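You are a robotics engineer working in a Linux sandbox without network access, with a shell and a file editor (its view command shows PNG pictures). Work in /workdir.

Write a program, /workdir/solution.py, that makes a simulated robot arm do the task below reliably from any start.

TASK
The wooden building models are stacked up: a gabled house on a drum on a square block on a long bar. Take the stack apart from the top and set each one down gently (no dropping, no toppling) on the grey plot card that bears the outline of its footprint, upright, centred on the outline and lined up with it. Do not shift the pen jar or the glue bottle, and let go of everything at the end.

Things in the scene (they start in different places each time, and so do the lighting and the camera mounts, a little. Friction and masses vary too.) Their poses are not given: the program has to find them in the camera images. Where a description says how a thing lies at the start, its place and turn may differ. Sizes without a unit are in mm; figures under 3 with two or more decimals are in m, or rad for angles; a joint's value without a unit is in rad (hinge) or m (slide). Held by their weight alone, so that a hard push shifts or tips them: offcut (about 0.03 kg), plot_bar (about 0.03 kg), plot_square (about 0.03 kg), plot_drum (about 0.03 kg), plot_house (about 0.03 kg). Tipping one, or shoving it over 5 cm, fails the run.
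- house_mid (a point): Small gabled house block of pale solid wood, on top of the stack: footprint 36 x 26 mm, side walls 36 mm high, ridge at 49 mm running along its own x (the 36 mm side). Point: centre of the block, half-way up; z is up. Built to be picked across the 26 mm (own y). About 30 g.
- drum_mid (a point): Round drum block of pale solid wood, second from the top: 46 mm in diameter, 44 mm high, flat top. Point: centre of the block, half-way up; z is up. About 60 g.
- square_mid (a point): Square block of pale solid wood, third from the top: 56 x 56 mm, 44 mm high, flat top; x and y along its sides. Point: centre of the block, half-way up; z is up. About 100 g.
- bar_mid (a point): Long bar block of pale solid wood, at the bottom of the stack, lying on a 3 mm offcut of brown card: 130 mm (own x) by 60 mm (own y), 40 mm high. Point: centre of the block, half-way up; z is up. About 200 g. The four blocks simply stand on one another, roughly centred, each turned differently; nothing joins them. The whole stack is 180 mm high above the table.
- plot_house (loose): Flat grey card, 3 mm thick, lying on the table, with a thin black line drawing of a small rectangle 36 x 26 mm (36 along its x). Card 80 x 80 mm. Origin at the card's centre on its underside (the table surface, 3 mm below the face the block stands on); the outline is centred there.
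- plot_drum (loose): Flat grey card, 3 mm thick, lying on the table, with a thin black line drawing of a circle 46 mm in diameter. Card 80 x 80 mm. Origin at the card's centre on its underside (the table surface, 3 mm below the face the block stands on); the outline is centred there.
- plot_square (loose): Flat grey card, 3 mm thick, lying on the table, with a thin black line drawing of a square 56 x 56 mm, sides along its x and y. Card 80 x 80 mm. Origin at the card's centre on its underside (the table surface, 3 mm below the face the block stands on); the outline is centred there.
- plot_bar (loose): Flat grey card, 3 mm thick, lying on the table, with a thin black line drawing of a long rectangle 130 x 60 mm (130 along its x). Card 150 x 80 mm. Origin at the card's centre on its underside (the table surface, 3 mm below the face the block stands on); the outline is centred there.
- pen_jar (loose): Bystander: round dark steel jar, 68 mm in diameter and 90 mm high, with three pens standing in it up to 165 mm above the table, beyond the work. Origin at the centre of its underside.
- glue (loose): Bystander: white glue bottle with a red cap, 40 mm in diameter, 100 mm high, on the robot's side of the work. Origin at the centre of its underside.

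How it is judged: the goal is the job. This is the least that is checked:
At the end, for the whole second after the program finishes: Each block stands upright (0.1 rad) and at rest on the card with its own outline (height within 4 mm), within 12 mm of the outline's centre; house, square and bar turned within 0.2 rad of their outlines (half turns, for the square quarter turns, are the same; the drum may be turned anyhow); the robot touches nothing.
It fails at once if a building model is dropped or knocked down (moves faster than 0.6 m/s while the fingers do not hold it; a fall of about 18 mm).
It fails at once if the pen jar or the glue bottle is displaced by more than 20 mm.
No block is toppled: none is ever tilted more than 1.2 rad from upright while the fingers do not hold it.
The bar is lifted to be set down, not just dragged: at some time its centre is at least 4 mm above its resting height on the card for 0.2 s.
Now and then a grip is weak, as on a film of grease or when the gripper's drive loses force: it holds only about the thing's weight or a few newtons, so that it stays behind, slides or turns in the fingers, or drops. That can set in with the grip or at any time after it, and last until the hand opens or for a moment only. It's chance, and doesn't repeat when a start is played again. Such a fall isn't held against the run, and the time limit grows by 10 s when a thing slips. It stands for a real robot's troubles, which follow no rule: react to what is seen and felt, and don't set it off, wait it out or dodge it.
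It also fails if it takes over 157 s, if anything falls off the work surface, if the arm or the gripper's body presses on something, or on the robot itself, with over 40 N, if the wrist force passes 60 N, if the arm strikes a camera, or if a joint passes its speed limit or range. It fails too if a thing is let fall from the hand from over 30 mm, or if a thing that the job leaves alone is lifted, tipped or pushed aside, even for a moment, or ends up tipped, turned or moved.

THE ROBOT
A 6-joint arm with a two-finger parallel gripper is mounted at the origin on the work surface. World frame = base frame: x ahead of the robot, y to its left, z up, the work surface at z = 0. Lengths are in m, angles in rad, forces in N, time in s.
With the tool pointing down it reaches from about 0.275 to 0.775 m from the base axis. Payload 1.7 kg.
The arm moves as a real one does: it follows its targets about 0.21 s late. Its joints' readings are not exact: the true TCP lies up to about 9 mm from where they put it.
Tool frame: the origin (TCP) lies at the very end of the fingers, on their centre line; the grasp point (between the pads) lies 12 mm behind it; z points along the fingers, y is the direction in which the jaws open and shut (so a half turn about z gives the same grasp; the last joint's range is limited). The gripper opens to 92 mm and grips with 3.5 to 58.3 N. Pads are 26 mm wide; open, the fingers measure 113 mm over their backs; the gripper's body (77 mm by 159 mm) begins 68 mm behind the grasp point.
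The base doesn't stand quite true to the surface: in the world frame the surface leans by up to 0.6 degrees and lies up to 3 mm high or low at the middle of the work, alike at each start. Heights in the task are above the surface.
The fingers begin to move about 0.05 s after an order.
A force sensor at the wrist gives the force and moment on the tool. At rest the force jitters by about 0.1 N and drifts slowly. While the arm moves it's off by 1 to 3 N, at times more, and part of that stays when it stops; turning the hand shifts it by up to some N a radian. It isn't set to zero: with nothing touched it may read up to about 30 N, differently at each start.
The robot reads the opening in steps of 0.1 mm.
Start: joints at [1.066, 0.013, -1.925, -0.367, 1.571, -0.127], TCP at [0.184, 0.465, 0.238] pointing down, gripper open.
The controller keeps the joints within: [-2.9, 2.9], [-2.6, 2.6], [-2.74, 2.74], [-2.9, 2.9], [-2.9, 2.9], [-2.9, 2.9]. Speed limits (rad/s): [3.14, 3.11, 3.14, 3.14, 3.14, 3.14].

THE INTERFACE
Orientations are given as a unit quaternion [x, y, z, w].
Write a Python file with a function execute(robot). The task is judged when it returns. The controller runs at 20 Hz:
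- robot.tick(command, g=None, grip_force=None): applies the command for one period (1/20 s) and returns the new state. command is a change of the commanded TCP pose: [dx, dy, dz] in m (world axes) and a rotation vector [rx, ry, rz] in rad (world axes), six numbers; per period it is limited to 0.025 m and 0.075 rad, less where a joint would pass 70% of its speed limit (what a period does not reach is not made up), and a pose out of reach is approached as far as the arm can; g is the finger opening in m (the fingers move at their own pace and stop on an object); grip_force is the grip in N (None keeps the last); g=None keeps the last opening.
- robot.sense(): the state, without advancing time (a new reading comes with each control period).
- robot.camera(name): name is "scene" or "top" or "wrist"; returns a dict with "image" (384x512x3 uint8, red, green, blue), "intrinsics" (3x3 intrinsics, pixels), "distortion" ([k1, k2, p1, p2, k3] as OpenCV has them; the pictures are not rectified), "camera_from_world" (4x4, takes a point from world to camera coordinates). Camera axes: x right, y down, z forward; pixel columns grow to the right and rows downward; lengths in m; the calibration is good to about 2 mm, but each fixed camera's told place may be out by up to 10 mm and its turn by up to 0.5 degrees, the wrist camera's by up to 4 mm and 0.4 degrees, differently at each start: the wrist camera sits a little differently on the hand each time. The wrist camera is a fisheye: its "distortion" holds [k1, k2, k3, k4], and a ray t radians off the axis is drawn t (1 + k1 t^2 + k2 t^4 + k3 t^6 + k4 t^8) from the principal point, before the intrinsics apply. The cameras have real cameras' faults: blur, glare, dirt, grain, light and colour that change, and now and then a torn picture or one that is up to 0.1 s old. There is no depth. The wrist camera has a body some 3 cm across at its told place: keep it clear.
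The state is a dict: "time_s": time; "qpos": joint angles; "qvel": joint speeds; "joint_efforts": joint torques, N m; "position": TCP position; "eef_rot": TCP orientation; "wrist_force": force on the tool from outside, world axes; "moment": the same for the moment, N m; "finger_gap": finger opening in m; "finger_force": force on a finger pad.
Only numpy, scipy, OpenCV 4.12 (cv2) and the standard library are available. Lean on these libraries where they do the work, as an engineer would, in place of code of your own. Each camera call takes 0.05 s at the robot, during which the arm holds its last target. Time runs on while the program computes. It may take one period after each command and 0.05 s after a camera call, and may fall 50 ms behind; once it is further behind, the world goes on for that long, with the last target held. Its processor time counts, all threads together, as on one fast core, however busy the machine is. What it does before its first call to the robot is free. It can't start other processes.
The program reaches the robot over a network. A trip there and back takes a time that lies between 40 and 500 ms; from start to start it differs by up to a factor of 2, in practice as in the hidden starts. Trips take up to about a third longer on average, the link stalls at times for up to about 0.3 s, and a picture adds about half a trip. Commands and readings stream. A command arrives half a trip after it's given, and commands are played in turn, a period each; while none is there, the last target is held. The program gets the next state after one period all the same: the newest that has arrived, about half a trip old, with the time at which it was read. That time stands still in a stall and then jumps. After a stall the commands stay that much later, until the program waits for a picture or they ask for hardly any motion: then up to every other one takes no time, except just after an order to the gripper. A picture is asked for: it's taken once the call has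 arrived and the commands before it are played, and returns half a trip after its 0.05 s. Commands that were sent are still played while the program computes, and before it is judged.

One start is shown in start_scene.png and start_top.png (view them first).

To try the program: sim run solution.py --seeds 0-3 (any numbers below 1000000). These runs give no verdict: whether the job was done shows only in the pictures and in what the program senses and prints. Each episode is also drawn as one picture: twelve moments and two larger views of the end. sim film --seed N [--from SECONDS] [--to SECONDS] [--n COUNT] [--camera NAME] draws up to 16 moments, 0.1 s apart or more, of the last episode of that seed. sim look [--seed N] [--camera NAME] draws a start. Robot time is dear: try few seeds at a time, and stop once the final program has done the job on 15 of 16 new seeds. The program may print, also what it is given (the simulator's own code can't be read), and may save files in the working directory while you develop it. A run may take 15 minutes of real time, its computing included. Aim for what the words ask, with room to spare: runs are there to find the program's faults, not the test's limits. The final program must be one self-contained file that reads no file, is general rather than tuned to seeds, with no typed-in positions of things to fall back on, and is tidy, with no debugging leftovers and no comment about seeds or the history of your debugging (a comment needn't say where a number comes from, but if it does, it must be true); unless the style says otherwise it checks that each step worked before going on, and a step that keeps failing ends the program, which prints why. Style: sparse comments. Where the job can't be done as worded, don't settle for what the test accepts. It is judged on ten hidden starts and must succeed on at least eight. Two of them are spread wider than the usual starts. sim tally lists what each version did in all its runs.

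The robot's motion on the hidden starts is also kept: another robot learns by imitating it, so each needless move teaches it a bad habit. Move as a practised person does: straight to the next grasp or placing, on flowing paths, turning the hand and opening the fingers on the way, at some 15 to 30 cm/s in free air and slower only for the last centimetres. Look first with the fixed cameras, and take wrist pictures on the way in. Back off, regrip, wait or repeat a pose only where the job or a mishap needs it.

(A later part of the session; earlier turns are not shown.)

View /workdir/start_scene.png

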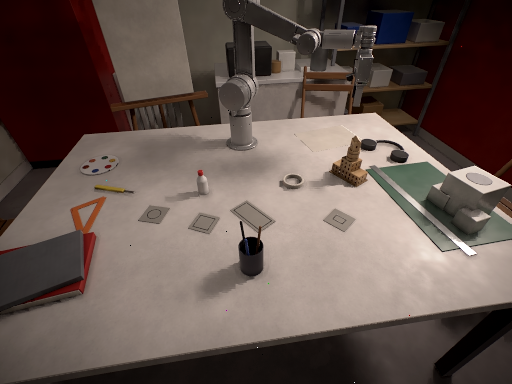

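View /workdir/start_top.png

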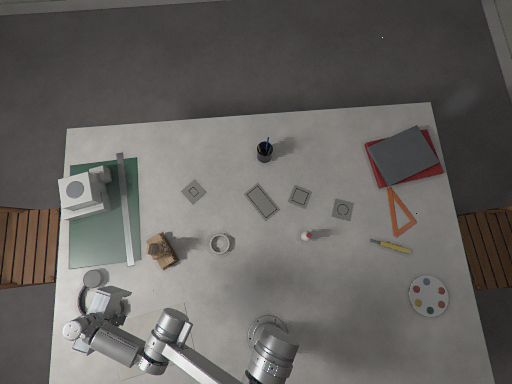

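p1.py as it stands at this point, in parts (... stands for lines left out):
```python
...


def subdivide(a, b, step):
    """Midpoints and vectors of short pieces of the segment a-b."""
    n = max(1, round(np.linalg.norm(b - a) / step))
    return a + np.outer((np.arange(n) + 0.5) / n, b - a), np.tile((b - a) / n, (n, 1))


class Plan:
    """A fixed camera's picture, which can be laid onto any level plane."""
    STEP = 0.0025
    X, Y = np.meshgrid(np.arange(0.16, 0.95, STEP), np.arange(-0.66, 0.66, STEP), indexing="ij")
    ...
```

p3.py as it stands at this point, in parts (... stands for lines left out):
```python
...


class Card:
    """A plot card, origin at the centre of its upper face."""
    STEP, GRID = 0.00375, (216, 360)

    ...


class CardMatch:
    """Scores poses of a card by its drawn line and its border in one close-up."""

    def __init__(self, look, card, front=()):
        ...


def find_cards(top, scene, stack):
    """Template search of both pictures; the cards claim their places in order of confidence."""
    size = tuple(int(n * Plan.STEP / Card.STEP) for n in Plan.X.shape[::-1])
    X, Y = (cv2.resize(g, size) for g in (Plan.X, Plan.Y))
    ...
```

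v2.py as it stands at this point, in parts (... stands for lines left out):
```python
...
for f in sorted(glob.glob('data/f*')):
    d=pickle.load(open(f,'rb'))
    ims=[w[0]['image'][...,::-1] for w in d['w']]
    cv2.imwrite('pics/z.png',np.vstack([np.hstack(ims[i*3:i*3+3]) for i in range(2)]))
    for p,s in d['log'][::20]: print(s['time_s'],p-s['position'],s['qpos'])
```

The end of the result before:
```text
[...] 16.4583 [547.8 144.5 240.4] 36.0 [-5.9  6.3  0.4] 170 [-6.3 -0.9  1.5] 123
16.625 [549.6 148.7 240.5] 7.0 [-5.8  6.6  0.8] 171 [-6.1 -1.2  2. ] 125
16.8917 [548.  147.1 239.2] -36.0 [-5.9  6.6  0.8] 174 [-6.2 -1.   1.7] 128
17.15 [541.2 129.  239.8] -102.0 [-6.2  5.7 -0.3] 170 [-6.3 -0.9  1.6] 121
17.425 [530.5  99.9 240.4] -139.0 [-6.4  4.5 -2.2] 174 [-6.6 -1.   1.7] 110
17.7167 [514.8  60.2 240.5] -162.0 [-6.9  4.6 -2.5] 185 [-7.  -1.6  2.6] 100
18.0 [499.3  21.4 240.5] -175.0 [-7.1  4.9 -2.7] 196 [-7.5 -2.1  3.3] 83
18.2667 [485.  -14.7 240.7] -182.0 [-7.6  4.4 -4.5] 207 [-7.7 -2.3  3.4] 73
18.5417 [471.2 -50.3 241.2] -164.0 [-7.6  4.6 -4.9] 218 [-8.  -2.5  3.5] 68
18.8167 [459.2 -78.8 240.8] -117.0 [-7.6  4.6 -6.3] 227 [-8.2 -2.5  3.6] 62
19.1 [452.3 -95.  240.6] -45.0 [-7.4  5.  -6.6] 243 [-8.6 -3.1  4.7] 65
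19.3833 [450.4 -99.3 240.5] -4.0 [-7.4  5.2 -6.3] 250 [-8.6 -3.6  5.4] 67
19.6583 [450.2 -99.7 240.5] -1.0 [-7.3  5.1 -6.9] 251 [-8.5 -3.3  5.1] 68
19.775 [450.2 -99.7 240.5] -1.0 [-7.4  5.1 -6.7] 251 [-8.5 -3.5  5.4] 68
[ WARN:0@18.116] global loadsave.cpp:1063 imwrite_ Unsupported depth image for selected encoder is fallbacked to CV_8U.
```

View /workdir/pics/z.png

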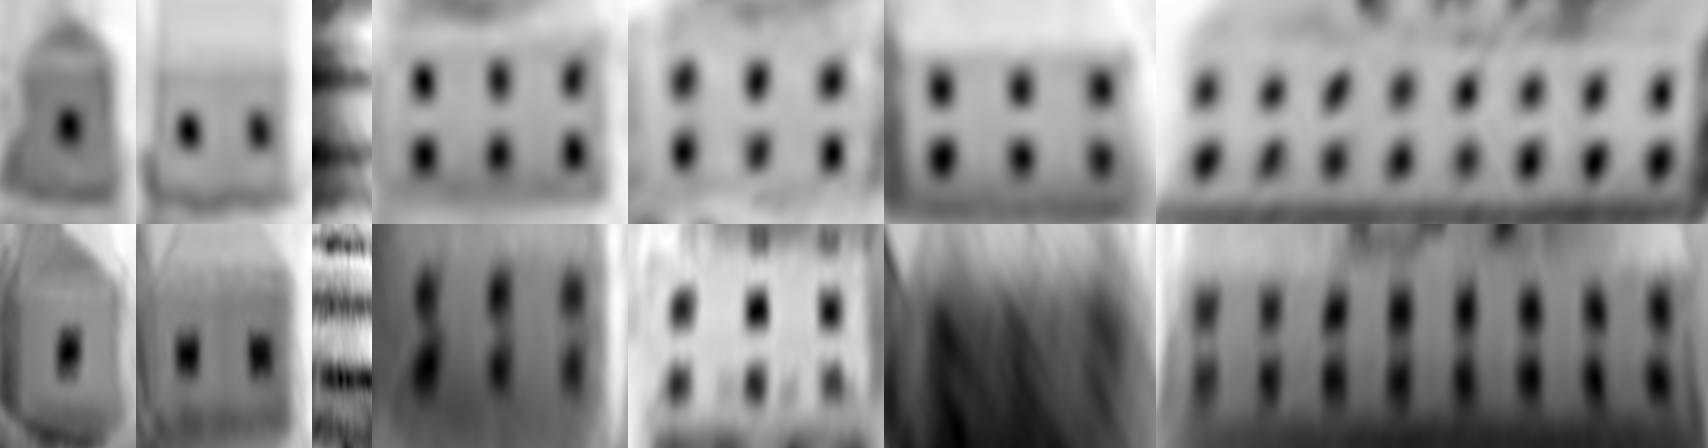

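```bash
cd /workdir; cat > solution.py <<'E'
"""Take a stack of four wooden models apart and set each one down on its plot card.

The fixed cameras give the layout. A wrist picture above each block and each card refines it, and
shows how the block sits in the fingers. Poses are 4x4 matrices in the world frame.
"""
import cv2
import numpy as np
from scipy import fft
from scipy.spatial import ConvexHull
from scipy.spatial.transform import Rotation as Rot

cv2.setNumThreads(1)
RNG = np.random.default_rng(0)
F32 = np.float32
UP = np.array([0.0, 0.0, 1.0])
DT = 0.05
CARD = 0.003
SPEED, CLIMB, CREEP, SPIN = 0.28, 0.2, 0.012, 1.1
MARGIN = 0.02
ATTEMPTS = 5


class Failure(Exception):
    """The job cannot go on."""


class Mishap(Exception):
    """A step went wrong; the block has to be found and taken again."""


# ---------------------------------------------------------------- geometry

def pose(xyz=(0, 0, 0), yaw=0.0, rot=None):
    T = np.eye(4)
    T[:3, :3] = (Rot.from_rotvec(yaw * UP) if rot is None else rot).as_matrix()
    T[:3, 3] = xyz
    return T


def moved(T, d):
    T = T.copy()
    T[:3, 3] += d
    return T


def apply(T, pts):
    return pts @ T[:3, :3].T + T[:3, 3]


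def yaw_of(T):
    return np.arctan2(T[1, 0], T[0, 0])


def lean_of(T):
    return np.arccos(np.clip(T[2, 2], -1, 1))


def wrap(a, period=2 * np.pi):
    return (a + period / 2) % period - period / 2


def rectangle(lx, ly):
    return np.array([[1, 1], [-1, 1], [-1, -1], [1, -1]]) * [lx / 2, ly / 2]


def circle(radius, n):
    a = np.arange(n) * 2 * np.pi / n
    return radius * np.c_[np.cos(a), np.sin(a)]


def prism(outline, *heights):
    return np.vstack([np.c_[outline, np.full(len(outline), z)] for z in heights])


def subdivide(a, b, step):
    """Midpoints and vectors of short pieces of the segment a-b."""
    n = max(1, round(np.linalg.norm(b - a) / step))
    return a + np.outer((np.arange(n) + 0.5) / n, b - a), np.tile((b - a) / n, (n, 1))


def blur(img, sigma):
    return cv2.GaussianBlur(img, (0, 0), sigma)


def detail(img):
    return blur(img, 0.7) - blur(img, 2.0)


# ---------------------------------------------------------------- models

class Block:
    """A convex block, origin at the centre of its underside; `turn` is its symmetry (0: round)."""

    def __init__(self, name, corners, turn, marks=(), grip=0.0):
        self.name, self.corners, self.turn, self.grip = name, corners, turn, grip
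        self.size = np.ptp(corners, axis=0)
        self.centre = self.size[2] / 2 * UP
        self.radius = np.linalg.norm(self.size) / 2
        hull = ConvexHull(corners)
        self.planes, face = np.unique(hull.equations.round(6) + 0.0, axis=0, return_inverse=True)
        rows, groups = [], {}
        for i, triangle in enumerate(hull.simplices):
            for k, j in enumerate(hull.neighbors[i]):
                if face[i] >= face[j]:
                    continue
                a, b = corners[np.delete(triangle, k)]
                na, nb = self.planes[face[i], :3], self.planes[face[j], :3]
                if np.cross(na, nb) @ (b - a) < 0:
                    a, b = b, a
                edge = len(groups) if turn else (round(np.arctan2(a[1], a[0]) * 3 / np.pi), a[2])
                group = groups.setdefault(edge, len(groups))
                for p, d in zip(*subdivide(a, b, self.size.max() / 9)):
                    rows.append([*p, *d, face[i], face[j], group, na @ nb < 0.8])
        rows = np.array(rows)
        self.points, self.steps = rows[:, :3], rows[:, 3:6]
        self.left, self.right, group, self.sharp = rows[:, 6:].T.astype(int)
        self.groups = np.eye(len(groups), dtype=F32)[group]
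        self.marks = np.reshape(marks, (-1, 3))
        self.mark_face = (self.marks @ self.planes[:, :3].T + self.planes[:, 3]).argmax(1)
        self.mark_weight = 0.012 if turn else 0.005

    def twins(self):
        """The turns about its own axis that leave the block looking the same."""
        return [pose(yaw=a) for a in np.arange(0, 6.28, self.turn or np.pi / 6)]


def windows(lx, ly, nx, ny, *rows):
    along, across = ((np.arange(n) + 0.5) / n - 0.5 for n in (nx, ny))
    spots = [(a, s) for a in along for s in (-0.5, 0.5)] + [(s, a) for a in across for s in (-0.5, 0.5)]
    return prism(np.array(spots) * [lx, ly], *rows)


HOUSE = Block("house", np.vstack([prism(rectangle(0.036, 0.026), 0, 0.036), [[0.018, 0, 0.049], [-0.018, 0, 0.049]]]),
              np.pi, windows(0.036, 0.026, 2, 1, 0.0198), grip=10)
DRUM = Block("drum", prism(circle(0.0231, 20), 0, 0.044), 0, prism(circle(0.023, 20), 0.0132, 0.0317), grip=10)
SQUARE = Block("square", prism(rectangle(0.056, 0.056), 0, 0.044), np.pi / 2,
               windows(0.056, 0.056, 3, 3, 0.0132, 0.0317), grip=12)
BAR = Block("bar", prism(rectangle(0.13, 0.06), 0, 0.04), np.pi, windows(0.13, 0.06, 8, 3, 0.012, 0.0288), grip=14)
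OFFCUT = Block("offcut", prism(rectangle(0.14, 0.07), -CARD, 0), np.pi)
BLOCKS = [HOUSE, DRUM, SQUARE, BAR]
LEVELS = {HOUSE: 0.128, DRUM: 0.084, SQUARE: 0.04, BAR: 0.0, OFFCUT: 0.0}
JAR = np.vstack([prism(circle(0.036, 14), 0.03, 0.06, 0.09), prism(circle(0.04, 14), 0.115, 0.14, 0.165),
                 prism(circle(0.018, 6), 0.165)])
GLUE = np.vstack([prism(circle(0.02, 8), 0.02, 0.045, 0.07), prism(circle(0.012, 6), 0.085, 0.1)])


class Card:
    """A plot card, origin at the centre of its upper face."""
    STEP, GRID = 0.00375, (216, 360)

    def __init__(self, block):
        self.outline = rectangle(*block.size[:2]) if block.turn else circle(0.023, 24)
        self.border = rectangle(0.15 if block is BAR else 0.08, 0.08)
        self.radius = np.linalg.norm(self.border[0])
        self.line = np.vstack([p for p, _ in self.pieces(self.outline, 0.004)])
        self.line_step = cv2.arcLength(self.outline.astype(F32), True) / len(self.line)
        sides = self.pieces(self.border, 0.008)
        self.points, self.steps = (np.vstack(x) for x in zip(*sides))
        self.groups = np.eye(4, dtype=F32)[np.repeat(range(4), [len(p) for p, _ in sides])]
        self.angles = np.arange(0, (block.turn or np.pi / 2) - 0.01, np.pi / (24 if block is BAR else 14))
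        self.spectra = np.array([self.spectrum(yaw) for yaw in self.angles])

    @staticmethod
    def pieces(polygon, step):
        corners = prism(polygon, 0)
        return [subdivide(a, b, step) for a, b in zip(corners, np.roll(corners, -1, 0))]

    def spectrum(self, yaw):
        """A drawing of the card from above, transformed for correlation."""
        n, fine = int(self.radius / self.STEP) + 3, 6
        img = np.zeros(((2 * n + 1) * fine,) * 2, F32)
        turn = pose(yaw=yaw)[:2, :2]
        border, outline = ((((p @ turn.T)[:, ::-1] / self.STEP + n + 0.5) * fine).astype(np.int32)
                           for p in (self.border, self.outline))
        cv2.fillConvexPoly(img, border, -0.2)
        cv2.polylines(img, [outline], True, -1.2, 2)
        img = detail(cv2.resize(img, (2 * n + 1,) * 2, interpolation=cv2.INTER_AREA))
        img = np.pad(img / np.linalg.norm(img), [(0, size - len(img)) for size in self.GRID])
        return fft.fft2(np.roll(img, (-n, -n), (0, 1))).conj()


CARDS = {block: Card(block) for block in BLOCKS}


# ---------------------------------------------------------------- fitting models to pictures

def channels(img, pic):
    """Log brightness, woodiness and redness, each relative to the table's colour in the picture."""
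    table = np.median(pic["image"][100:280:4, 120:390:4].reshape(-1, 3), 0).astype(F32) + 1
    img = img.astype(F32) / table + 0.2
    r, g, b = cv2.split(cv2.log(img))
    warm, red = r - b, r - g
    wood = np.minimum(warm, 0.45) - 2 * np.maximum(red - 0.6 * warm - 0.04, 0)
    return cv2.log(img @ F32([0.3, 0.5, 0.2])), wood.clip(0), 2 * red - warm


def gradient(img):
    return np.dstack([cv2.Sobel(img, cv2.CV_32F, 1, 0, scale=1 / 8), cv2.Sobel(img, cv2.CV_32F, 0, 1, scale=1 / 8)])


def saturate(g, knee):
    return g / (cv2.magnitude(g[..., 0], g[..., 1])[..., None] + knee)


def sample(img, u, v):
    return cv2.remap(img, u, v, cv2.INTER_LINEAR)


class Look:
    """An undistorted close-up of one place, cut from a picture of any camera."""
    HAND_ROW = 276  # the gripper's body fills the wrist picture below this row

    def __init__(self, pic, target, radius):
        T, K, D = pic["camera_from_world"], pic["intrinsics"], np.asarray(pic["distortion"])
        aim = apply(T, target)
        self.range = np.linalg.norm(aim)
        turn = Rot.align_vectors([UP], [aim / self.range])[0].as_matrix()
        self.zoom = float(np.clip(60 * self.range / (radius * K[0, 0]), 1.0, 2.5))
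        f = self.zoom * K[0, 0]
        self.scale = float(f / self.range)
        n = int(min(radius * self.scale, 170))
        new = np.array([[f, 0, n], [0, f, n], [0, 0, 1]])
        lens, rows = (cv2.fisheye, self.HAND_ROW) if len(D) == 4 else (cv2, 383)
        u, v = lens.initUndistortRectifyMap(K, D, turn, new, (2 * n + 1, 2 * n + 1), cv2.CV_32FC1)
        self.image = cv2.remap(pic["image"], u, v, cv2.INTER_CUBIC, borderMode=cv2.BORDER_REPLICATE)
        self.valid = (u > 0) & (u < 511) & (v > 0) & (v < rows)
        self.P = new @ turn @ T[:3]
        self.eye = np.linalg.inv(T)[:3, 3]
        self.light, self.wood, _ = channels(self.image, pic)

    def shift(self, d):
        """Correct the camera's place, so that what appeared shifted by d no longer does."""
        self.P = self.P @ pose(d)
        self.eye = self.eye - d

    def project(self, poses, pts):
        q = (self.P @ poses).astype(F32) @ np.vstack([pts.T, np.ones(len(pts))]).astype(F32)
        depth = np.maximum(q[..., 2, :], 1e-3)
        return q[..., 0, :] / depth, q[..., 1, :] / depth

    def cover(self, things):
        """The pixels that convex things, given as (corners, pose), take up."""
        mask = np.zeros(self.light.shape, np.uint8)
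        for corners, T in things:
            uv = np.stack(self.project(T, corners), -1).clip(-2000, 2000)
            cv2.fillConvexPoly(mask, (cv2.convexHull(uv) * 16).astype(np.int32), 1, shift=4)
        return mask

    def grown(self, mask, pixels):
        n = 2 * round(pixels * self.zoom) + 1
        return cv2.dilate(mask, np.ones((n, n), np.uint8))


class BlockMatch:
    """Scores poses of a block by its outline, its creases and its dark marks in one close-up."""

    def __init__(self, look, block, guess, front=(), behind=()):
        self.look, self.block, self.maps = look, block, {}
        others = look.cover(behind)
        wood = blur(look.wood, 0.6 * look.zoom)
        near = look.grown(look.cover([(block.corners, guess)]) | others, 3) > 0
        level = max(float(np.percentile(wood[near], 80)), 0.1) if near.any() else 0.4
        self.wood = (wood / level * 1.5 - 0.2).clip(0, 1)
        self.seen = 1 - look.grown(look.cover(front) | ~look.valid, 1).astype(F32)
        self.alone = 1 - blur(look.grown(others, 1).astype(F32), look.zoom)

    def layers(self, sigma):
        if sigma not in self.maps:
            look, s = self.look, sigma * self.look.zoom
            wood = blur(self.wood, s)
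            outline = gradient(wood) * (2.5 * s * self.seen * self.alone)[..., None]
            crease = saturate(gradient(blur(look.light, 0.7 * s)) * look.zoom, 0.06 / sigma) * self.seen[..., None]
            stray = (1 - wood / 0.3).clip(0) * self.seen
            wide, fine = np.hypot(0.004 * look.scale, s), np.hypot(0.001 * look.scale, s / 2)
            dark = np.tanh((blur(look.light, wide) - blur(look.light, fine)) / 0.15) * self.seen
            self.maps[sigma] = np.dstack([outline, crease]), stray, dark
        return self.maps[sigma]

    def __call__(self, poses, sigma):
        b, look = self.block, self.look
        edges, stray, dark = self.layers(sigma)
        eye = np.einsum("hji,hj->hi", poses[:, :3, :3], look.eye - poses[:, :3, 3])
        facing = (eye @ b.planes[:, :3].T + b.planes[:, 3]) / look.range
        lit = (facing > 0).astype(F32)
        side, shown = lit[:, b.left] - lit[:, b.right], np.maximum(lit[:, b.left], lit[:, b.right])
        u, v = look.project(poses, b.points)
        u1, v1 = look.project(poses, b.points + b.steps)
        nx, ny = v1 - v, u - u1
        g = sample(edges, u, v)
        score = ((g[..., 0] * nx + g[..., 1] * ny) * side).sum(1)
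        crease = (g[..., 2] * nx + g[..., 3] * ny) * np.where(b.sharp, shown, side)
        score += 0.6 * np.abs(crease @ b.groups).sum(1)
        score -= (sample(stray, u, v) * cv2.magnitude(nx, ny) * shown).sum(1)
        if len(b.marks):
            weight = (3 * facing[:, b.mark_face]).clip(0, 1) * b.mark_weight * look.scale
            score += (sample(dark, *look.project(poses, b.marks)) * weight).sum(1)
        return score / look.zoom

    def agreement(self, T):
        """Overlap (0 to 1) between the block's picture at T and the wood seen there and just around."""
        inside = self.look.cover([(self.block.corners, T)])
        around = (self.look.grown(inside, 5) - self.look.grown(inside, 1)) * self.seen * self.alone
        inside = inside * self.seen
        return (inside * self.wood).sum() / (inside.sum() + (around * self.wood).sum() + 1)


class CardMatch:
    """Scores poses of a card by its drawn line and its border in one close-up."""

    def __init__(self, look, card, front=()):
        self.look, self.card, self.maps = look, card, {}
        self.seen = 1 - look.grown(look.cover(front) | ~look.valid, 2).astype(F32)

    def __call__(self, poses, sigma):
        c, look = self.card, self.look
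        if sigma not in self.maps:
            s = sigma * look.zoom
            light = blur(look.light, 0.7 * s)
            line = np.tanh((blur(look.light, 1.6 * s) - light) * sigma / 0.1) * self.seen
            self.maps[sigma] = line, saturate(gradient(light) * look.zoom, 0.04 / sigma) * self.seen[..., None]
        line, border = self.maps[sigma]
        score = sample(line, *look.project(poses, c.line)).sum(1) * c.line_step * look.scale
        u, v = look.project(poses, c.points)
        u1, v1 = look.project(poses, c.points + c.steps)
        g = sample(border, u, v)
        darker = (g[..., 0] * (v - v1) + g[..., 1] * (u1 - u)) @ c.groups
        return (score + 0.7 * np.maximum(darker, -0.4 * darker).sum(1)) / look.zoom


def nudge(T, pivot, d):
    """Poses made from T by shifts d[:, :3] and turns d[:, 3:] about a point of its own."""
    poses = np.tile(np.eye(4), (len(d), 1, 1))
    poses[:, :3, :3] = Rot.from_rotvec(d[:, 3:]).as_matrix() @ T[:3, :3]
    poses[:, :3, 3] = apply(T, pivot) + d[:, :3] - poses[:, :3, :3] @ pivot
    return poses


def fit(matches, T, spread, pivot=np.zeros(3), sigmas=(2, 2, 1, 1, 1, 1, 1), count=96):
    """Cross-entropy search around T; `spread` is the doubt along and about the three axes."""
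    spread = np.asarray(spread, float)
    mean, root = np.zeros(6), np.diag((spread > 0) * 1.0)
    weights = np.linspace(2, 0.2, count // 8)
    weights /= weights.sum()
    for i, sigma in enumerate(sigmas):
        d = mean + RNG.standard_normal((count if i else 2 * count, 6)) @ root.T
        d[0] = mean
        poses = nudge(T, pivot, d * spread)
        score = sum(m(poses, sigma) for m in matches) - (d ** 2).sum(1)
        best = d[np.argsort(-score)[:len(weights)]]
        root = np.linalg.cholesky(np.cov(best.T, aweights=weights) + 0.15 * root @ root.T + 1e-12 * np.eye(6))
        mean = weights @ best
    T = nudge(T, pivot, mean[None] * spread)
    return T[0], sum(m(T, 1) for m in matches)[0]


def resting(xy, z, yaw):
    return [xy, xy, z, 0, 0, yaw]


def match_among(look, blocks, block, guess=None, front=()):
    """A match for one block, minding the others: higher ones hide it, lower ones lie behind it."""
    guess = blocks[block] if guess is None else guess
    level = apply(guess, block.centre)[2]
    front, behind = list(front), []
    for other, T in blocks.items():
        if other is not block:
            (front if apply(T, other.corners)[:, 2].min() > level else behind).append((other.corners, T))
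    return BlockMatch(look, block, guess, front, behind)


def register(look, blocks, chosen, spread, **search):
    """The common shift of the chosen blocks that explains a close-up best."""
    parts = [lambda poses, sigma, m=match_among(look, blocks, b), T=blocks[b]: m(poses @ T, sigma) for b in chosen]
    return fit(parts, np.eye(4), spread, **search)[0][:3, 3]


# ---------------------------------------------------------------- the layout, from the fixed cameras

class Plan:
    """A fixed camera's picture, which can be laid onto any level plane."""
    STEP = 0.0025
    X, Y = np.meshgrid(np.arange(0.16, 0.97, STEP), np.arange(-0.66, 0.66, STEP), indexing="ij")
    REACH = np.abs(np.hypot(X, Y) - 0.53) < 0.27

    def __init__(self, pic):
        self.pic = pic
        self.P = pic["intrinsics"] @ pic["camera_from_world"][:3]
        img = cv2.undistort(pic["image"], pic["intrinsics"], np.asarray(pic["distortion"]))
        self.light, self.wood, self.red = channels(img, pic)

    def at(self, channel, z):
        grid = np.array([[0, self.STEP, self.X[0, 0]], [self.STEP, 0, self.Y[0, 0]], [0, 0, z], [0, 0, 1]])
        return cv2.warpPerspective(channel, self.P @ grid, self.X.shape[::-1], borderMode=cv2.BORDER_REPLICATE,
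                                   flags=cv2.INTER_LINEAR | cv2.WARP_INVERSE_MAP)

    def spot(self, channel, z, radius):
        """How much a patch at height z stands out from what is around it."""
        img, n = self.at(channel, z), 2 * round(radius / self.STEP * 0.8) + 1
        return cv2.blur(img, (n, n)) - cv2.blur(img, (3 * n, 3 * n))

    def solid_wood(self, z, width):
        n = round(width / self.STEP) | 1
        return cv2.blur(cv2.erode(blur(self.at(self.wood, z), 1.5), np.ones((n, n), np.uint8)), (9, 9)).clip(0)

    @classmethod
    def peak(cls, score, least, what):
        i = np.unravel_index(score.argmax(), score.shape)
        if score[i] < least:
            raise Mishap(f"cannot see {what}")
        return np.array([cls.X[i], cls.Y[i], 0.0])

    @classmethod
    def away(cls, p, radius):
        return np.hypot(cls.X - p[0], cls.Y - p[1]) > radius


def find_stack(top, scene):
    column = np.mean([scene.solid_wood(z, 0.015) for z in (0.03, 0.07, 0.11, 0.14)], 0)
    guess = Plan.peak(np.sqrt(column * top.solid_wood(0.05, 0.04)) * Plan.REACH, 0.04, "the stack")
    above = Look(top.pic, guess + 0.06 * UP, 0.13)
    wood = blur(above.wood, above.zoom)
    wood = (2 * wood / np.percentile(wood, 93)).clip(0, 1) - 0.5
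    slab = np.mgrid[-0.066:0.067:0.006, -0.03:0.031:0.006, 0.02:0.021].reshape(3, -1).T
    base = fit([lambda poses, _: sample(wood, *above.project(poses, slab)).sum(1)],
               pose(guess + CARD * UP), resting(0.012, 0, 1.2), count=160)[0]
    stack = {block: moved(base, z * UP) for block, z in LEVELS.items()}
    side = Look(scene.pic, base[:3, 3] + 0.08 * UP, 0.14)
    for look, doubt in ((above, 0.004), (side, 0.012)):
        look.shift(register(look, stack, [HOUSE, DRUM, BAR, OFFCUT], resting(doubt, 0, 0),
                            sigmas=(2, 2, 1, 1, 1), count=64))
    for block in (BAR, SQUARE, HOUSE, DRUM):
        matches = [match_among(look, stack, block) for look in (above, side)]
        turns = np.arange(0, block.turn - 0.01, np.pi / 6) if block in (SQUARE, HOUSE) else [0]
        fits = [fit(matches, stack[block] @ pose(yaw=a), resting(0.003, 0, 0.2 * (block.turn > 0)),
                    sigmas=(1,) * 4, count=48) for a in turns]
        stack[block] = max(fits, key=lambda f: f[1])[0]
        stack[OFFCUT] = stack[BAR]
    return stack


def find_jar(top, scene):
    a, b = (np.min([-v.spot(v.light, z, 0.03) for z in (0.03, 0.07)], 0).clip(0) for v in (top, scene))
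    rough = Plan.peak(np.sqrt(a * b) * Plan.away((0, 0), 0.3), 0.15, "the pen jar")
    return Plan.peak(-top.spot(top.light, 0.048, 0.036) * ~Plan.away(rough, 0.03), 0.05, "the pen jar")


def find_glue(top, scene, stack, jar):
    a, b = (v.spot(v.red, 0.092, 0.01).clip(0) for v in (top, scene))
    b = cv2.dilate(b, np.ones((19, 19), np.uint8))
    free = Plan.away(stack, 0.06) & Plan.away(jar, 0.08) & Plan.away((0, 0), 0.15) & ~Plan.away((0, 0), 0.65)
    return Plan.peak(np.sqrt(a * (b + 0.05)) * free, 0.06, "the glue bottle")


def find_cards(top, scene, stack):
    """Template search of both pictures; the cards claim their places in order of confidence."""
    size = tuple(int(n * Plan.STEP / Card.STEP) for n in Plan.X.shape[::-1])
    X, Y = (cv2.resize(g, size) for g in (Plan.X, Plan.Y))
    views = [detail(cv2.resize(v.at(v.light, CARD), size, interpolation=cv2.INTER_AREA)) for v in (top, scene)]
    views = [np.tanh(v / (np.sqrt(blur(v * v, 5)) + 0.008)) for v in views]
    spectrum = fft.fft2(views[0] + 1j * views[1], Card.GRID)
    slack = np.ones((11, 11), np.uint8)
    maps = {block: np.array([m.real + 0.8 * cv2.dilate(m.imag.copy(), slack)
                             for m in fft.ifft2(card.spectra * spectrum)[:, :size[1], :size[0]]])
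            for block, card in CARDS.items()}
    best = {block: m.max(0) / np.sqrt(CARDS[block].radius) for block, m in maps.items()}
    free = (np.hypot(X - stack[0], Y - stack[1]) > 0.07) & (np.abs(np.hypot(X, Y) - 0.53) < 0.28)
    found = {}
    while best:
        block = max(best, key=lambda b: (best[b] * free).max())
        score, card = best.pop(block) * free, CARDS[block]
        i, j = np.unravel_index(score.argmax(), score.shape)
        if score[i, j] < 36:
            raise Mishap(f"cannot see the {block.name}'s card")
        T = pose([X[i, j], Y[i, j], CARD], card.angles[maps[block][:, i, j].argmax()])
        free &= np.hypot(X - X[i, j], Y - Y[i, j]) > 0.07
        match = CardMatch(Look(top.pic, T[:3, 3], card.radius + 0.025), card)
        found[block] = fit([match], T, resting(0.003, 0, 0.08), sigmas=(1,) * 5, count=64)[0]
    return found


# ---------------------------------------------------------------- reach, clearance and paths

def joints(poses):
    """Joint angles for tool poses, whether they are within reach, and the middle of the last link."""
    x, y, z, p = np.moveaxis(poses[:, :3], 2, 0)
    wrist = p - 0.224 * z
    radial = np.sqrt(np.maximum(wrist[:, 0] ** 2 + wrist[:, 1] ** 2 - 0.0632 ** 2, 1e-6))
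    q1 = np.arctan2(wrist[:, 1], wrist[:, 0]) - np.arctan2(0.0632, radial)
    out = np.c_[np.cos(q1), np.sin(q1), 0 * q1]
    pitch = np.arctan2(-z[:, 2], (z * out).sum(1))
    link = out * np.sin(pitch)[:, None] + np.outer(np.cos(pitch), UP)
    dx, dz = radial - 0.1993 * np.sin(pitch), wrist[:, 2] - 0.2596 - 0.1993 * np.cos(pitch)
    q3 = -2 * np.arccos(np.minimum(np.hypot(dx, dz) / 0.6291, 1))
    q2 = np.arctan2(dx, dz) + q3 / 2
    q5 = np.arccos(np.clip(-np.cross(out, z)[:, 2], -1, 1))
    q6 = np.arctan2(-(link * y).sum(1), (link * x).sum(1))
    ok = (q3 > -2.7) & (q3 < -0.25) & (np.abs(q6) < 2.75) & (dz > -0.13) & (dx > 0.07)
    return np.c_[q1, q2, q3, pitch - q2 + q3, q5, q6], ok, wrist - 0.12 * link


def box(x, y, z):
    """A box in the tool's frame, as its two extreme corners."""
    return np.array([x, y, z]).T


def hand_boxes(gap):
    back = gap / 2 + 0.0105
    return [box((-0.013, 0.013), (-back, back), (-0.08, 0)),
            box((-0.0385, 0.0385), (-0.08, 0.08), (-0.16, -0.08)),
            box((0.06, 0.1), (0.0, 0.04), (-0.185, -0.14)),
            box((-0.045, 0.045), (-0.045, 0.045), (-0.27, -0.16))]


def finger_corners(gap):
    return [prism(rectangle(0.03, 0.013) + [0, s * (gap / 2 + 0.005)], -0.08, 0) for s in (-1, 1)]


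def distances(poses, boxes, points):
    """Signed distance from the hand and the last link to each point, for each tool pose."""
    local = (np.swapaxes(poses[:, :3, :3], 1, 2) @ (points.T - poses[:, :3, 3:])).astype(F32)
    result = np.linalg.norm(points - joints(poses)[2][:, None], axis=-1) - 0.075
    for low, high in np.array(boxes, F32)[..., None]:
        q = np.maximum(low - local, local - high)
        result = np.minimum(result, np.sqrt((q.clip(0) ** 2).sum(1)) + q.max(1).clip(None, 0))
    return result


def stroke(seconds, ramp=9):
    """Progress from 0 to 1, per period, of a smooth move that would take `seconds` at full speed."""
    speed = np.convolve(np.ones(max(1, int(np.ceil(seconds / DT)))), np.hanning(ramp + 2)[1:-1] ** 0.6)
    return np.cumsum(speed) / speed.sum()


def blend(start, goal, across, heights):
    """Overlapping strokes: `across` is (delay, progress), each of `heights` is (delay, progress, rise)."""
    n = max(delay + len(s) for delay, s, *_ in [across, *heights])
    s, *rises = (np.r_[np.zeros(delay), s, np.ones(n - delay - len(s))] for delay, s, *_ in [across, *heights])
    p = start[:3, 3] + np.outer(s, goal[:3, 3] - start[:3, 3])
    p[:, 2] = start[2, 3] + sum(r * h[2] for r, h in zip(rises, heights))
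    radius = np.hypot(p[:, 0], p[:, 1])
    bow = max(min(0.36, radius[0], radius[-1]) - radius.min(), 0)  # keep away from the base
    p[:, :2] *= (1 + bow * 4 * s * (1 - s) / radius)[:, None]
    swing, rest = turn_between(start, goal)
    poses = np.tile(np.eye(4), (n, 1, 1))
    poses[:, :3, 3] = p
    poses[:, :3, :3] = (Rot.from_rotvec(np.outer(s * swing, UP)) * Rot.from_matrix(start[:3, :3])
                        * Rot.from_rotvec(np.outer(s, rest))).as_matrix()
    return poses


def turn_between(start, goal):
    """The turn about the vertical, the way round that the last joint allows, and what is left over."""
    dq = np.diff(joints(np.array([start, goal]))[0], axis=0)[0]
    swing = dq[0] - dq[5]
    return swing, Rot.from_matrix(((pose(yaw=swing) @ start).T)[:3, :3] @ goal[:3, :3]).as_rotvec()


def route(start, goal, lift, boxes, points):
    """The lowest flowing path that first rises by `lift` and then keeps clear of the points."""
    swing, rest = turn_between(start, goal)
    q6 = joints(np.array([start, goal]))[0][:, 5]
    across = stroke(max(np.linalg.norm((goal - start)[:2, 3]) / SPEED, (abs(swing) + np.linalg.norm(rest)) / SPIN,
                        np.ptp(q6) / 1.7))
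    ends = distances(np.array([moved(start, lift * UP), goal]), boxes, points)
    need = np.minimum(ends.min(0), MARGIN) - 0.004
    z0, z1 = start[2, 3], goal[2, 3]
    for top in max(z0 + lift + 0.006 * (lift > 0), z1) + np.arange(12) * 0.022:
        rise, fall = stroke((top - z0) / CLIMB, 7), stroke((top - z1) / CLIMB, 7)
        early = max(np.searchsorted(rise * (top - z0), lift) - 2, 0)
        for wait, linger in ((0, None), (0, 1), (1, 1), (1, 0)):
            delay = max(early, len(rise) - 5) if wait else early
            end = delay + len(across)
            if linger is None:
                drop = stroke(max((top - z1) / CLIMB, (end - len(rise) - 6) * DT), 7)
                begin = len(rise) - 1
            else:
                drop, begin = fall, max(len(rise) - 1, end + 1 - len(fall) if linger else end - 4)
            heights = [(0, rise, top - z0)] + [(begin, drop, z1 - top)] * bool(top > z1)
            poses = blend(start, goal, (delay, across), heights)
            probes = poses[early + 2::2]
            if joints(probes)[1].all() and (distances(probes, boxes, points) >= need).all():
                return poses
    raise Failure("no free path")


def approach(start, goal):
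    """The last centimetres down to a goal, with the sideways part done early."""
    sideways = np.linalg.norm((goal - start)[:2, 3])
    across = stroke(max(sideways / 0.12, Rot.from_matrix(start[:3, :3].T @ goal[:3, :3]).magnitude() / SPIN), 6)
    drop = goal[2, 3] - start[2, 3]
    return blend(start, goal, (0, across), [(max(len(across) - 7, 0), stroke(abs(drop) / 0.15, 8), drop)])


class Grasp:
    """How a block is held: the tool's pose in the block's frame, and the block's width between the pads."""

    def __init__(self, tool, width):
        self.tool, self.width = tool, width
        self.opening = min(width + 0.03, 0.092)
        self.release = min(width + 0.018, 0.092)


def grasps(block, plain):
    """Ways to hold a block, each with a cost; leaning the hand makes room or turns a fallen block up."""
    options = [(0.0, 0.0, 0.0, 0.0)] if plain else [
        (side, lean, along, raised)
        for side in ([0.0, np.pi / 2] if block is HOUSE else [0.0])
        for lean in (0.0, 0.3, -0.3, 0.55, -0.55, 0.8, -0.8)
        for along in ([0.0, 0.025, -0.025] if block is BAR else [0.0])
        for raised in (0.0, 0.007)]
    for side, lean, along, raised in options:
        rot = Rot.from_euler("ZYX", [side, lean, np.pi])
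        tool = pose([along, 0, 0.026 + raised], rot=rot) @ pose(0.012 * UP)
        yield Grasp(tool, block.size[0 if side else 1]), 4 * abs(lean) + 40 * abs(along) + 100 * raised + side


# ---------------------------------------------------------------- the arm

class Arm:
    def __init__(self, robot):
        self.robot = robot
        self.state = robot.sense()
        self.target = self.tool
        self.held = None
        self.mount = None

    @property
    def tool(self):
        return pose(self.state["position"], rot=Rot.from_quat(self.state["eef_rot"]))

    @property
    def gap(self):
        return self.state["finger_gap"]

    def step(self, T=None, gap=None, force=None):
        T = self.target if T is None else T
        turn = Rot.from_matrix(T[:3, :3] @ self.target[:3, :3].T).as_rotvec()
        self.state = self.robot.tick(np.r_[T[:3, 3] - self.target[:3, 3], turn], gap, force)
        self.target = T

    def check_hold(self):
        if self.held and self.gap < self.held - 0.004:
            raise Mishap("it slipped out of the fingers")

    def follow(self, poses, gap=None, gap_above=-1.0):
        for i, T in enumerate(poses):
            self.step(T, gap if self.state["position"][2] > gap_above else None)
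            try:
                self.check_hold()
            except Mishap:
                self.brake(poses[i:])
                raise
        if gap is not None:
            self.step(gap=gap) if abs(self.gap - gap) > 0.003 else None

    def brake(self, poses):
        for i in np.minimum([1, 2, 2, 3], len(poses) - 1):
            self.step(poses[i])

    def settle(self, within, periods=12):
        for _ in range(periods):
            if np.linalg.norm(self.state["position"] - self.target[:3, 3]) < within:
                return
            self.step()
        self.target = self.tool  # the controller has clipped a command

    def picture(self):
        """A wrist picture and the tool's pose when it was taken."""
        pic = self.robot.camera("wrist")
        self.state = self.robot.sense()
        return pic, np.linalg.inv(self.mount @ pic["camera_from_world"])

    def touch_down(self, goal):
        """Lower a held block until the wrist feels it land."""
        path = list(approach(self.target, moved(goal, 0.005 * UP)))
        creep = np.cumsum(np.r_[np.linspace(0, 1, 5), np.ones(32)]) * CREEP * DT
        path += [path[-1]] * (len(creep) - 6)
        sink = np.r_[np.zeros(len(path) - len(creep)), creep]
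        forces = [self.state["wrist_force"][2]]
        for T, d in zip(path, sink):
            self.step(moved(T, -d * UP))
            self.check_hold()
            force, height = self.state["wrist_force"][2], self.state["position"][2] - goal[2, 3]
            if force - np.median(forces[-8:]) > (2.5 if height < 0.008 else 5) or height < -0.006:
                break
            forces.append(force)
        return height


# ---------------------------------------------------------------- the job

class Job:
    def __init__(self, robot):
        self.robot, self.arm = robot, Arm(robot)
        self.arm.mount = np.linalg.inv(robot.camera("wrist")["camera_from_world"] @ self.arm.tool)
        self.registered = False
        self.bias = np.zeros(3)
        self.lift = 0.0

    def say(self, text):
        print(f"{self.arm.state['time_s']:5.1f} s  {text}")

    def survey(self):
        for _ in range(ATTEMPTS):
            top, scene = (Plan(self.robot.camera(name)) for name in ("top", "scene"))
            try:
                self.blocks = find_stack(top, scene)
                stack = self.blocks[BAR][:3, 3]
                jar = find_jar(top, scene)
                self.bystanders = np.vstack([JAR + jar, GLUE + find_glue(top, scene, stack, jar)])
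                self.cards = find_cards(top, scene, stack)
                return
            except Mishap as trouble:
                self.say(trouble)
        raise Failure("the fixed cameras do not show the layout")

    def obstacles(self, *but):
        return np.vstack([self.bystanders] + [apply(T, np.vstack([b.points[::3], b.corners]))
                                              for b, T in self.blocks.items() if b not in (*but, OFFCUT)])

    def choose(self, block):
        """The grasp, and the block's twins at picking and placing, with most room and least turning."""
        start, twins = self.blocks[block], np.array(block.twins())
        low = apply(start, block.corners)[:, 2].min()
        under = [b for b, T in self.blocks.items() if np.linalg.norm((T - start)[:2, 3]) < 0.03]
        points = self.obstacles(block, *under), self.obstacles(block)
        here = joints(self.arm.target[None])[0][0]
        best = np.inf, None
        for plain in (True, False):
            for grasp, cost in grasps(block, plain):
                if cost > best[0]:
                    continue
                picks, places = start @ twins @ grasp.tool, self.cards[block] @ twins @ grasp.tool
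                level = (np.abs(picks[:, 2, 1]) < 0.2) & (picks[:, 2, 2] < -0.65)
                if not level.any():
                    continue
                costs, yaws = [], []
                for poses, gap, pts in zip((picks, places), (grasp.opening, grasp.release), points):
                    q, ok, _ = joints(poses)
                    ok &= joints(pose(0.07 * UP) @ poses)[1] & (np.abs(q[:, 5]) < 2.5)
                    room = distances(poses, hand_boxes(gap), pts).min(1)
                    costs.append(np.where(ok, 400 * (MARGIN - room).clip(0) + 0.1 * q[:, 5] ** 2, np.inf))
                    yaws.append(q[:, 0] - q[:, 5])
                total = (np.where(level, costs[0], np.inf) + 0.7 * np.abs(yaws[0] - here[0] + here[5]))[:, None] \
                    + costs[1] + 0.7 * np.abs(yaws[0][:, None] - yaws[1]) + cost
                i, j = np.unravel_index(total.argmin(), total.shape)
                if total[i, j] < best[0]:
                    best = total[i, j], (grasp, twins[i], twins[j], costs[0][i] + costs[1][j])
            if best[1] and best[1][3] < 1.2:
                break
        if best[1] is None:
            raise Failure(f"the {block.name} cannot be taken as it lies")
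        return best[1][:3]

    def sight_block(self, block, xy, z):
        """Refine a resting block's pose from a wrist picture."""
        for _ in range(3):
            pic, tool = self.arm.picture()
            fingers = [(corners, tool) for corners in finger_corners(self.arm.gap)]
            guess = self.blocks[block]
            if not self.registered:
                look = Look(pic, apply(guess, -0.04 * UP), 0.095)
                shift = register(look, self.blocks, [HOUSE, BAR], resting(0.009, 0.004, 0), sigmas=(3, 3, 2, 2, 1, 1, 1))
            else:
                look, shift = Look(pic, apply(guess, block.centre), block.radius + 0.02 + xy), np.zeros(3)
            blocks = {b: moved(T, shift) for b, T in self.blocks.items()}
            match = match_among(look, blocks, block, front=fingers)
            T, score = fit([match], blocks[block], resting(xy, z, 0.08 * (block.turn > 0)), block.centre)
            self.say(f"sight {block.name} {shift.round(4)} {(T - blocks[block])[:3, 3].round(4)} {wrap(yaw_of(T) - yaw_of(guess)):.2f} score {score:.0f} agree {match.agreement(T):.2f}")
            if match.agreement(T) > 0.7:
                self.blocks = {**blocks, block: T}
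                self.cards = {b: moved(C, shift) for b, C in self.cards.items()}
                self.bystanders = self.bystanders + shift
                self.registered = True
                return T
        raise Mishap("it is not where it should be")

    def sight_held(self, block, grasp, pic):
        """The block's pose in the tool's frame."""
        guess = np.linalg.inv(grasp.tool)
        pivot = apply(grasp.tool, -0.012 * UP)
        look = Look({**pic, "camera_from_world": np.linalg.inv(self.arm.mount)}, apply(guess, block.centre),
                    block.radius + 0.025)
        match = BlockMatch(look, block, guess)
        T, score = fit([match], guess, [0.002, 0.002, 0.0015, 0, 0, 0], pivot)
        self.say(f"held {(T - guess)[:3, 3].round(4)} score {score:.0f} agree {match.agreement(T):.2f}")
        return T

    def sight_card(self, block, pic, tool, held):
        card, guess = CARDS[block], self.cards[block]
        front = [(corners, tool) for corners in finger_corners(self.arm.gap)] + [(block.corners, tool @ held)]
        match = CardMatch(Look(pic, guess[:3, 3], card.radius + 0.025), card, front)
        T, score = fit([match], guess, resting(0.006, 0.003, 0.02), sigmas=(3, 3, 2, 2, 1, 1, 1, 1), count=128)
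        self.say(f"card {(T - guess)[:3, 3].round(4)} {wrap(yaw_of(T) - yaw_of(guess)):.3f} score {score:.0f}")
        return T

    def pick(self, block, grasp, twin):
        arm = self.arm
        goal = self.blocks[block] @ twin @ grasp.tool
        top = apply(self.blocks[block], block.corners)[:, 2].max()
        hover = moved(goal, (top + (0.025 if self.registered else 0.035) - goal[2, 3]) * UP)
        path = route(arm.target, hover, self.lift, hand_boxes(max(arm.gap, grasp.opening)), self.obstacles())
        arm.follow(path, grasp.opening, arm.target[2, 3] + self.lift - 0.01)
        goal = self.sight_block(block, 0.0025, 0.001) @ twin @ grasp.tool
        arm.follow(approach(arm.target, moved(goal, -self.bias[1] * goal[:3, 1])))
        arm.settle(0.006)
        arm.step(gap=0.0, force=block.grip)

    def confirm_grip(self, grasp):
        arm = self.arm
        for _ in range(20):
            before = arm.gap
            arm.step()
            if arm.gap < grasp.opening - 0.004 and before - arm.gap < 0.0006:
                break
        self.say(f"gap {arm.gap:.4f} force {arm.state['finger_force']:.1f}")
        if abs(arm.gap - grasp.width) > 0.004:
            raise Mishap(f"the fingers closed to {arm.gap * 1000:.0f} mm")
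        arm.held = arm.gap

    def carry(self, block, grasp, twin):
        arm = self.arm
        hover = moved(self.cards[block] @ twin @ grasp.tool, 0.045 * UP)
        # Stop a little short, or to one side, so that the block does not hide its card from the camera.
        back = (arm.target - hover)[:3, 3] * [1, 1, 0]
        back *= 0.025 / max(np.linalg.norm(back), 0.025)
        ahead = hover[:3, 0] * [1, 1, 0]
        hover = moved(hover, back - ahead * max(back @ ahead, 0))
        load = apply(np.linalg.inv(grasp.tool), block.corners)
        boxes = hand_boxes(grasp.width) + [np.array([load.min(0), load.max(0)])]
        path = route(arm.target, hover, 0.022, boxes, self.obstacles(block))
        self.confirm_grip(grasp)
        arm.follow(path)

    def place(self, block, grasp, twin):
        arm = self.arm
        pic, tool = arm.picture()
        held = self.sight_held(block, grasp, pic)
        self.bias[1] = held[1, 3]
        self.cards[block] = self.sight_card(block, pic, tool, held)
        goal = self.cards[block] @ twin @ np.linalg.inv(held)
        height = arm.touch_down(goal)
        self.say(f"touch {height:.4f}")
        arm.held = None
        arm.step(moved(arm.target, (arm.state["position"][2] - arm.target[2, 3]) * UP), grasp.release)
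        self.blocks[block] = self.cards[block] @ twin
        self.lift = block.size[2] + 0.015 + held[2, 3] * -1

    def inspect(self, block):
        T, card = self.sight_block(block, 0.002, 0.001), self.cards[block]
        off = np.linalg.norm((T - card)[:2, 3])
        turned = abs(wrap(yaw_of(T) - yaw_of(card), block.turn)) if block.turn else 0.0
        self.say(f"{block.name} stands {off * 1000:.1f} mm and {turned:.2f} rad off its outline")

    def run(self):
        self.survey()
        for block in BLOCKS:
            grasp, taken, placed = self.choose(block)
            self.pick(block, grasp, taken)
            self.carry(block, grasp, placed)
            self.place(block, grasp, placed)
            self.inspect(block)
        arm = self.arm
        arm.follow(approach(arm.target, moved(arm.target, (self.lift + 0.02) * UP)))
        arm.settle(0.004)


def execute(robot):
    job = Job(robot)
    try:
        job.run()
    except (Failure, Mishap) as reason:
        job.say(f"stopped: {reason}")
E
cat > wrap.txt <<'E'


import pickle, time as _t
class _Rec:
    def __init__(s, r): s.r=r; s.log=[]; s.pics=[]; s.key='%08d'%int(abs(r.sense()['wrist_force'][0])*1e6); print('key',s.key); s.f=open('data/r%s.pkl'%s.key,'wb')
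    def put(s,x): pickle.dump(x,s.f); s.f.flush()
    def sense(s): return s.r.sense()
    def tick(s,c,g=None,f=None):
        st=s.r.tick(c,g,f); s.put(('t',np.array(c),g,st)); return st
    def camera(s,n):
        p=s.r.camera(n); s.put(('p',n,p,s.r.sense())); return p
_execute=execute; _fit=fit
def execute(robot):
    global fit
    r=_Rec(robot)
    def fit(matches,T,*a,**k):
        out=_fit(matches,T,*a,**k); m=matches[0]
        if hasattr(m,'look') and m.look.range<0.5:
            L=m.look; r.put(('f',L.image,L.P,L.eye,m.block.name if hasattr(m,'block') else [b.name for b in BLOCKS if CARDS[b] is m.card],T,out[0],r.sense()['time_s']))
        return out
    _execute(r)
E
cat > dev.sh <<'E'
cat solution.py wrap.txt > dev.py; sim run dev.py --seeds $1
E
cat > show.py <<'E'
import sys,pickle,numpy as np,cv2
from solution import *
import p2
def load(k):
    out=[];f=open('data/r%s.pkl'%k,'rb')
    try:
        while 1: out.append(pickle.load(f))
    except Exception: return out
if __name__=='__main__':
  ims=[]
  for k in sys.argv[1:]:
    for e in load(k):
        if e[0]=='f':
            L=Look.__new__(Look);L.image,L.P,L.eye=e[1:4]
            N={b.name:b for b in BLOCKS}
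            m=CARDS[N[e[4][0]]] if isinstance(e[4],list) else N[e[4]]
            im=p2.draw(L,[(m,e[6])])
            if isinstance(e[4],list):
                for u,v in zip(*L.project(e[6],m.line)): cv2.circle(im,(int((u+.5)*3),int((v+.5)*3)),1,(0,255,255),-1)
            cv2.putText(im,'%.1f'%e[7],(5,25),0,.8,(255,0,0),2); ims.append(im)
  p2.sheet(ims,'pics/z.png',4 if len(ims)<=16 else 6,380 if len(ims)<=16 else 280)
E
cat > fake.py <<'E'
import pickle,sys,time,numpy as np,glob
from solution import *
import solution
# offline check of the survey and the planner on saved starts
for f in sorted(glob.glob('data/s*')):
    d=pickle.load(open(f,'rb'))
    class R:
        def sense(s): return d['s']
        def camera(s,n): return d[n][0]
    j=Job(R()); t=time.process_time(); j.survey(); o=['%.2f'%(time.process_time()-t)]
    q=joints(j.arm.target[None])[0][0]
    for b in BLOCKS:
        t=time.process_time(); g,a,c=j.choose(b); t1=time.process_time()-t
        pk=j.blocks[b]@a@g.tool; pl=j.cards[b]@c@g.tool
        top=apply(j.blocks[b],b.corners)[:,2].max()
        p1=route(j.arm.target,moved(pk,(top+.025-pk[2,3])*UP),j.lift,hand_boxes(g.opening),j.obstacles())
        load=apply(np.linalg.inv(g.tool),b.corners); t=time.process_time()
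        p2=route(pk,moved(pl,.045*UP),.022,hand_boxes(g.width)+[np.array([load.min(0),load.max(0)])],j.obstacles(b)); t2=time.process_time()-t
        room=distances(pl[None],hand_boxes(g.release),j.obstacles(b)).min()
        rate=max(np.abs(np.diff(joints(p)[0],axis=0)).max()*20 for p in (p1,p2))
        j.blocks[b]=j.cards[b]@c; j.arm.target=pl; j.lift=b.size[2]
        o.append('| %.2f %.2f n%d,%d z%.2f,%.2f lean%.1f h%.0f x%.0f room%.0f r%.1f'%(t1,t2,len(p1),len(p2),p1[:,2,3].max(),p2[:,2,3].max(),np.pi-lean_of(pl),g.tool[2,3]*1e3,g.tool[0,3]*1e3,room*1e3,rate))
    print(f[5:8],*o)
print(q,d['s']['qpos'])
E
python3 fake.py
```

```text
s00 0.44 | 0.01 0.01 n49,30 z0.24,0.17 lean0.0 h14 x0 room106 r0.9 | 0.00 0.00 n31,44 z0.16,0.13 lean0.0 h14 x0 room84 r0.6 | 0.00 0.00 n45,25 z0.11,0.08 lean0.0 h14 x0 room83 r1.0 | 0.00 0.00 n34,40 z0.07,0.06 lean0.0 h14 x0 room75 r1.1
s01 0.43 | 0.00 0.00 n51,40 z0.24,0.17 lean0.0 h14 x0 room237 r0.8 | 0.00 0.01 n41,27 z0.16,0.13 lean0.0 h14 x0 room57 r0.9 | 0.00 0.00 n27,48 z0.11,0.08 lean0.0 h14 x0 room128 r0.8 | 0.10 0.00 n50,30 z0.07,0.06 lean0.3 h15 x-21 room16 r1.1
s02 0.34 | 0.00 0.00 n73,46 z0.24,0.17 lean0.0 h14 x0 room107 r1.0 | 0.00 0.02 n46,70 z0.16,0.15 lean0.0 h14 x0 room270 r0.9 | 0.00 0.00 n71,26 z0.13,0.08 lean0.0 h14 x0 room84 r0.8 | 0.00 0.06 n28,58 z0.07,0.15 lean0.0 h14 x0 room95 r0.8
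s03 0.34 | 0.00 0.00 n67,50 z0.24,0.17 lean0.0 h14 x0 room127 r1.0 | 0.00 0.00 n36,34 z0.16,0.13 lean0.0 h14 x0 room51 r0.5 | 0.00 0.00 n35,61 z0.11,0.08 lean0.0 h14 x0 room298 r1.2 | 0.00 0.00 n63,34 z0.07,0.06 lean0.0 h14 x0 room106 r1.1
s04 0.36 | 0.00 0.00 n67,56 z0.24,0.17 lean0.0 h14 x0 room363 r0.8 | 0.00 0.00 n57,38 z0.16,0.13 lean0.0 h14 x0 room146 r0.9 | 0.00 0.00 n39,23 z0.11,0.08 lean0.0 h14 x0 room55 r0.7 | 0.00 0.02 n25,52 z0.07,0.08 lean0.0 h14 x0 room115 r0.7
s05 0.35 | 0.00 0.00 n52,63 z0.24,0.17 lean0.0 h14 x0 room57 r0.9 | 0.00 0.00 n64,34 z0.16,0.13 lean0.0 h14 x0 room160 r0.8 | 0.00 0.01 n35,49 z0.11,0.09 lean0.0 h14 x0 room105 r0.8 | 0.00 0.06 n50,71 z0.07,0.15 lean0.0 h14 x0 room59 r0.9
s06 0.70 | 0.01 0.01 n35,32 z0.24,0.17 lean0.0 h14 x0 room68 r0.8 | 0.01 0.01 n33,42 z0.16,0.13 lean0.0 h14 x0 room113 r0.9 | 0.01 0.01 n44,31 z0.11,0.08 lean0.0 h14 x0 room120 r1.1 | 0.01 0.10 n33,59 z0.07,0.11 lean0.0 h14 x0 room121 r1.0
s07 0.64 | 0.00 0.01 n48,50 z0.24,0.17 lean0.0 h14 x0 room40 r0.8 | 0.00 0.00 n37,44 z0.16,0.13 lean0.0 h14 x0 room309 r0.9 | 0.00 0.00 n45,30 z0.11,0.08 lean0.0 h14 x0 room148 r0.7 | 0.00 0.00 n42,31 z0.07,0.06 lean0.0 h14 x0 room82 r1.3
s08 0.37 | 0.00 0.01 n23,71 z0.24,0.17 lean0.0 h14 x0 room146 r0.9 | 0.00 0.00 n71,57 z0.16,0.13 lean0.0 h14 x0 room77 r0.9 | 0.00 0.00 n58,30 z0.11,0.08 lean0.0 h14 x0 room113 r1.2 | 0.00 0.00 n32,35 z0.07,0.06 lean0.0 h14 x0 room90 r1.2
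s09 0.56 | 0.01 0.01 n52,45 z0.24,0.17 lean0.0 h14 x0 room331 r1.1 | 0.01 0.02 n46,25 z0.16,0.13 lean0.0 h14 x0 room41 r0.7 | 0.01 0.01 n25,23 z0.11,0.08 lean0.0 h14 x0 room45 r1.4 | 0.01 0.04 n25,35 z0.07,0.08 lean0.0 h14 x0 room63 r1.0
s10 0.95 | 0.01 0.01 n66,35 z0.24,0.17 lean0.0 h14 x0 room73 r0.8 | 0.01 0.01 n33,63 z0.16,0.13 lean0.0 h14 x0 room451 r0.9 | 0.01 0.01 n64,26 z0.11,0.08 lean0.0 h14 x0 room68 r0.9 | 0.01 0.01 n41,44 z0.07,0.06 lean0.0 h14 x0 room141 r1.2
s11 0.96 | 0.01 0.01 n74,38 z0.24,0.17 lean0.0 h14 x0 room91 r1.0 | 0.01 0.01 n39,62 z0.16,0.13 lean0.0 h14 x0 room254 r0.6 | 0.01 0.10 n63,62 z0.11,0.15 lean0.0 h14 x0 room136 r1.1 | 0.01 0.01 n63,26 z0.13,0.06 lean0.0 h14 x0 room96 r1.0
s12 1.00 | 0.01 0.01 n51,41 z0.24,0.17 lean0.0 h14 x0 room254 r1.2 | 0.01 0.01 n42,38 z0.16,0.13 lean0.0 h14 x0 room112 r0.7 | 0.01 0.01 n39,29 z0.11,0.08 lean0.0 h14 x0 room50 r1.1 | 0.01 0.01 n31,21 z0.07,0.06 lean0.0 h14 x0 room20 r1.1
s13 0.90 | 0.01 0.01 n46,44 z0.24,0.17 lean0.0 h14 x0 room38 r1.2 | 0.01 0.01 n45,57 z0.16,0.13 lean0.0 h14 x0 room105 r1.0 | 0.01 0.01 n58,45 z0.11,0.08 lean0.0 h14 x0 room147 r1.0 | 0.01 0.08 n46,55 z0.07,0.11 lean0.0 h14 x0 room67 r1.0
s14 0.91 | 0.01 0.01 n59,26 z0.24,0.17 lean0.0 h14 x0 room83 r0.7 | 0.01 0.01 n27,39 z0.16,0.13 lean0.0 h14 x0 room88 r0.8 | 0.01 0.01 n40,25 z0.11,0.08 lean0.0 h14 x0 room22 r0.9 | 0.01 0.03 n36,52 z0.07,0.08 lean0.0 h14 x0 room197 r1.2
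s15 0.78 | 0.01 0.01 n45,56 z0.24,0.17 lean0.0 h14 x0 room169 r0.9 | 0.01 0.01 n57,27 z0.16,0.13 lean0.0 h14 x0 room102 r0.7 | 0.01 0.01 n28,32 z0.11,0.08 lean0.0 h14 x0 room48 r0.5 | 0.01 0.05 n34,39 z0.07,0.08 lean0.0 h14 x0 room109 r1.6
s16 1.04 | 0.06 0.02 n45,48 z0.24,0.17 lean0.3 h15 x-4 room30 r0.6 | 0.01 0.01 n40,36 z0.16,0.13 lean0.0 h14 x0 room62 r0.8 | 0.01 0.01 n37,30 z0.11,0.08 lean0.0 h14 x0 room151 r0.8 | 0.01 0.04 n42,36 z0.07,0.08 lean0.0 h14 x0 room41 r1.4
s17 1.01 | 0.01 0.01 n55,34 z0.24,0.17 lean0.0 h14 x0 room174 r1.1 | 0.01 0.01 n37,27 z0.16,0.13 lean0.0 h14 x0 room76 r0.8 | 0.01 0.01 n28,31 z0.11,0.08 lean0.0 h14 x0 room74 r1.1 | 0.01 0.04 n31,50 z0.07,0.08 lean0.0 h14 x0 room172 r1.2
[ 1.06628155  0.00874026 -1.92584731 -0.362483    1.57080209 -0.12671483] [ 1.06620091  0.01329554 -1.92600807 -0.36719904  1.57080198 -0.12679547]
```

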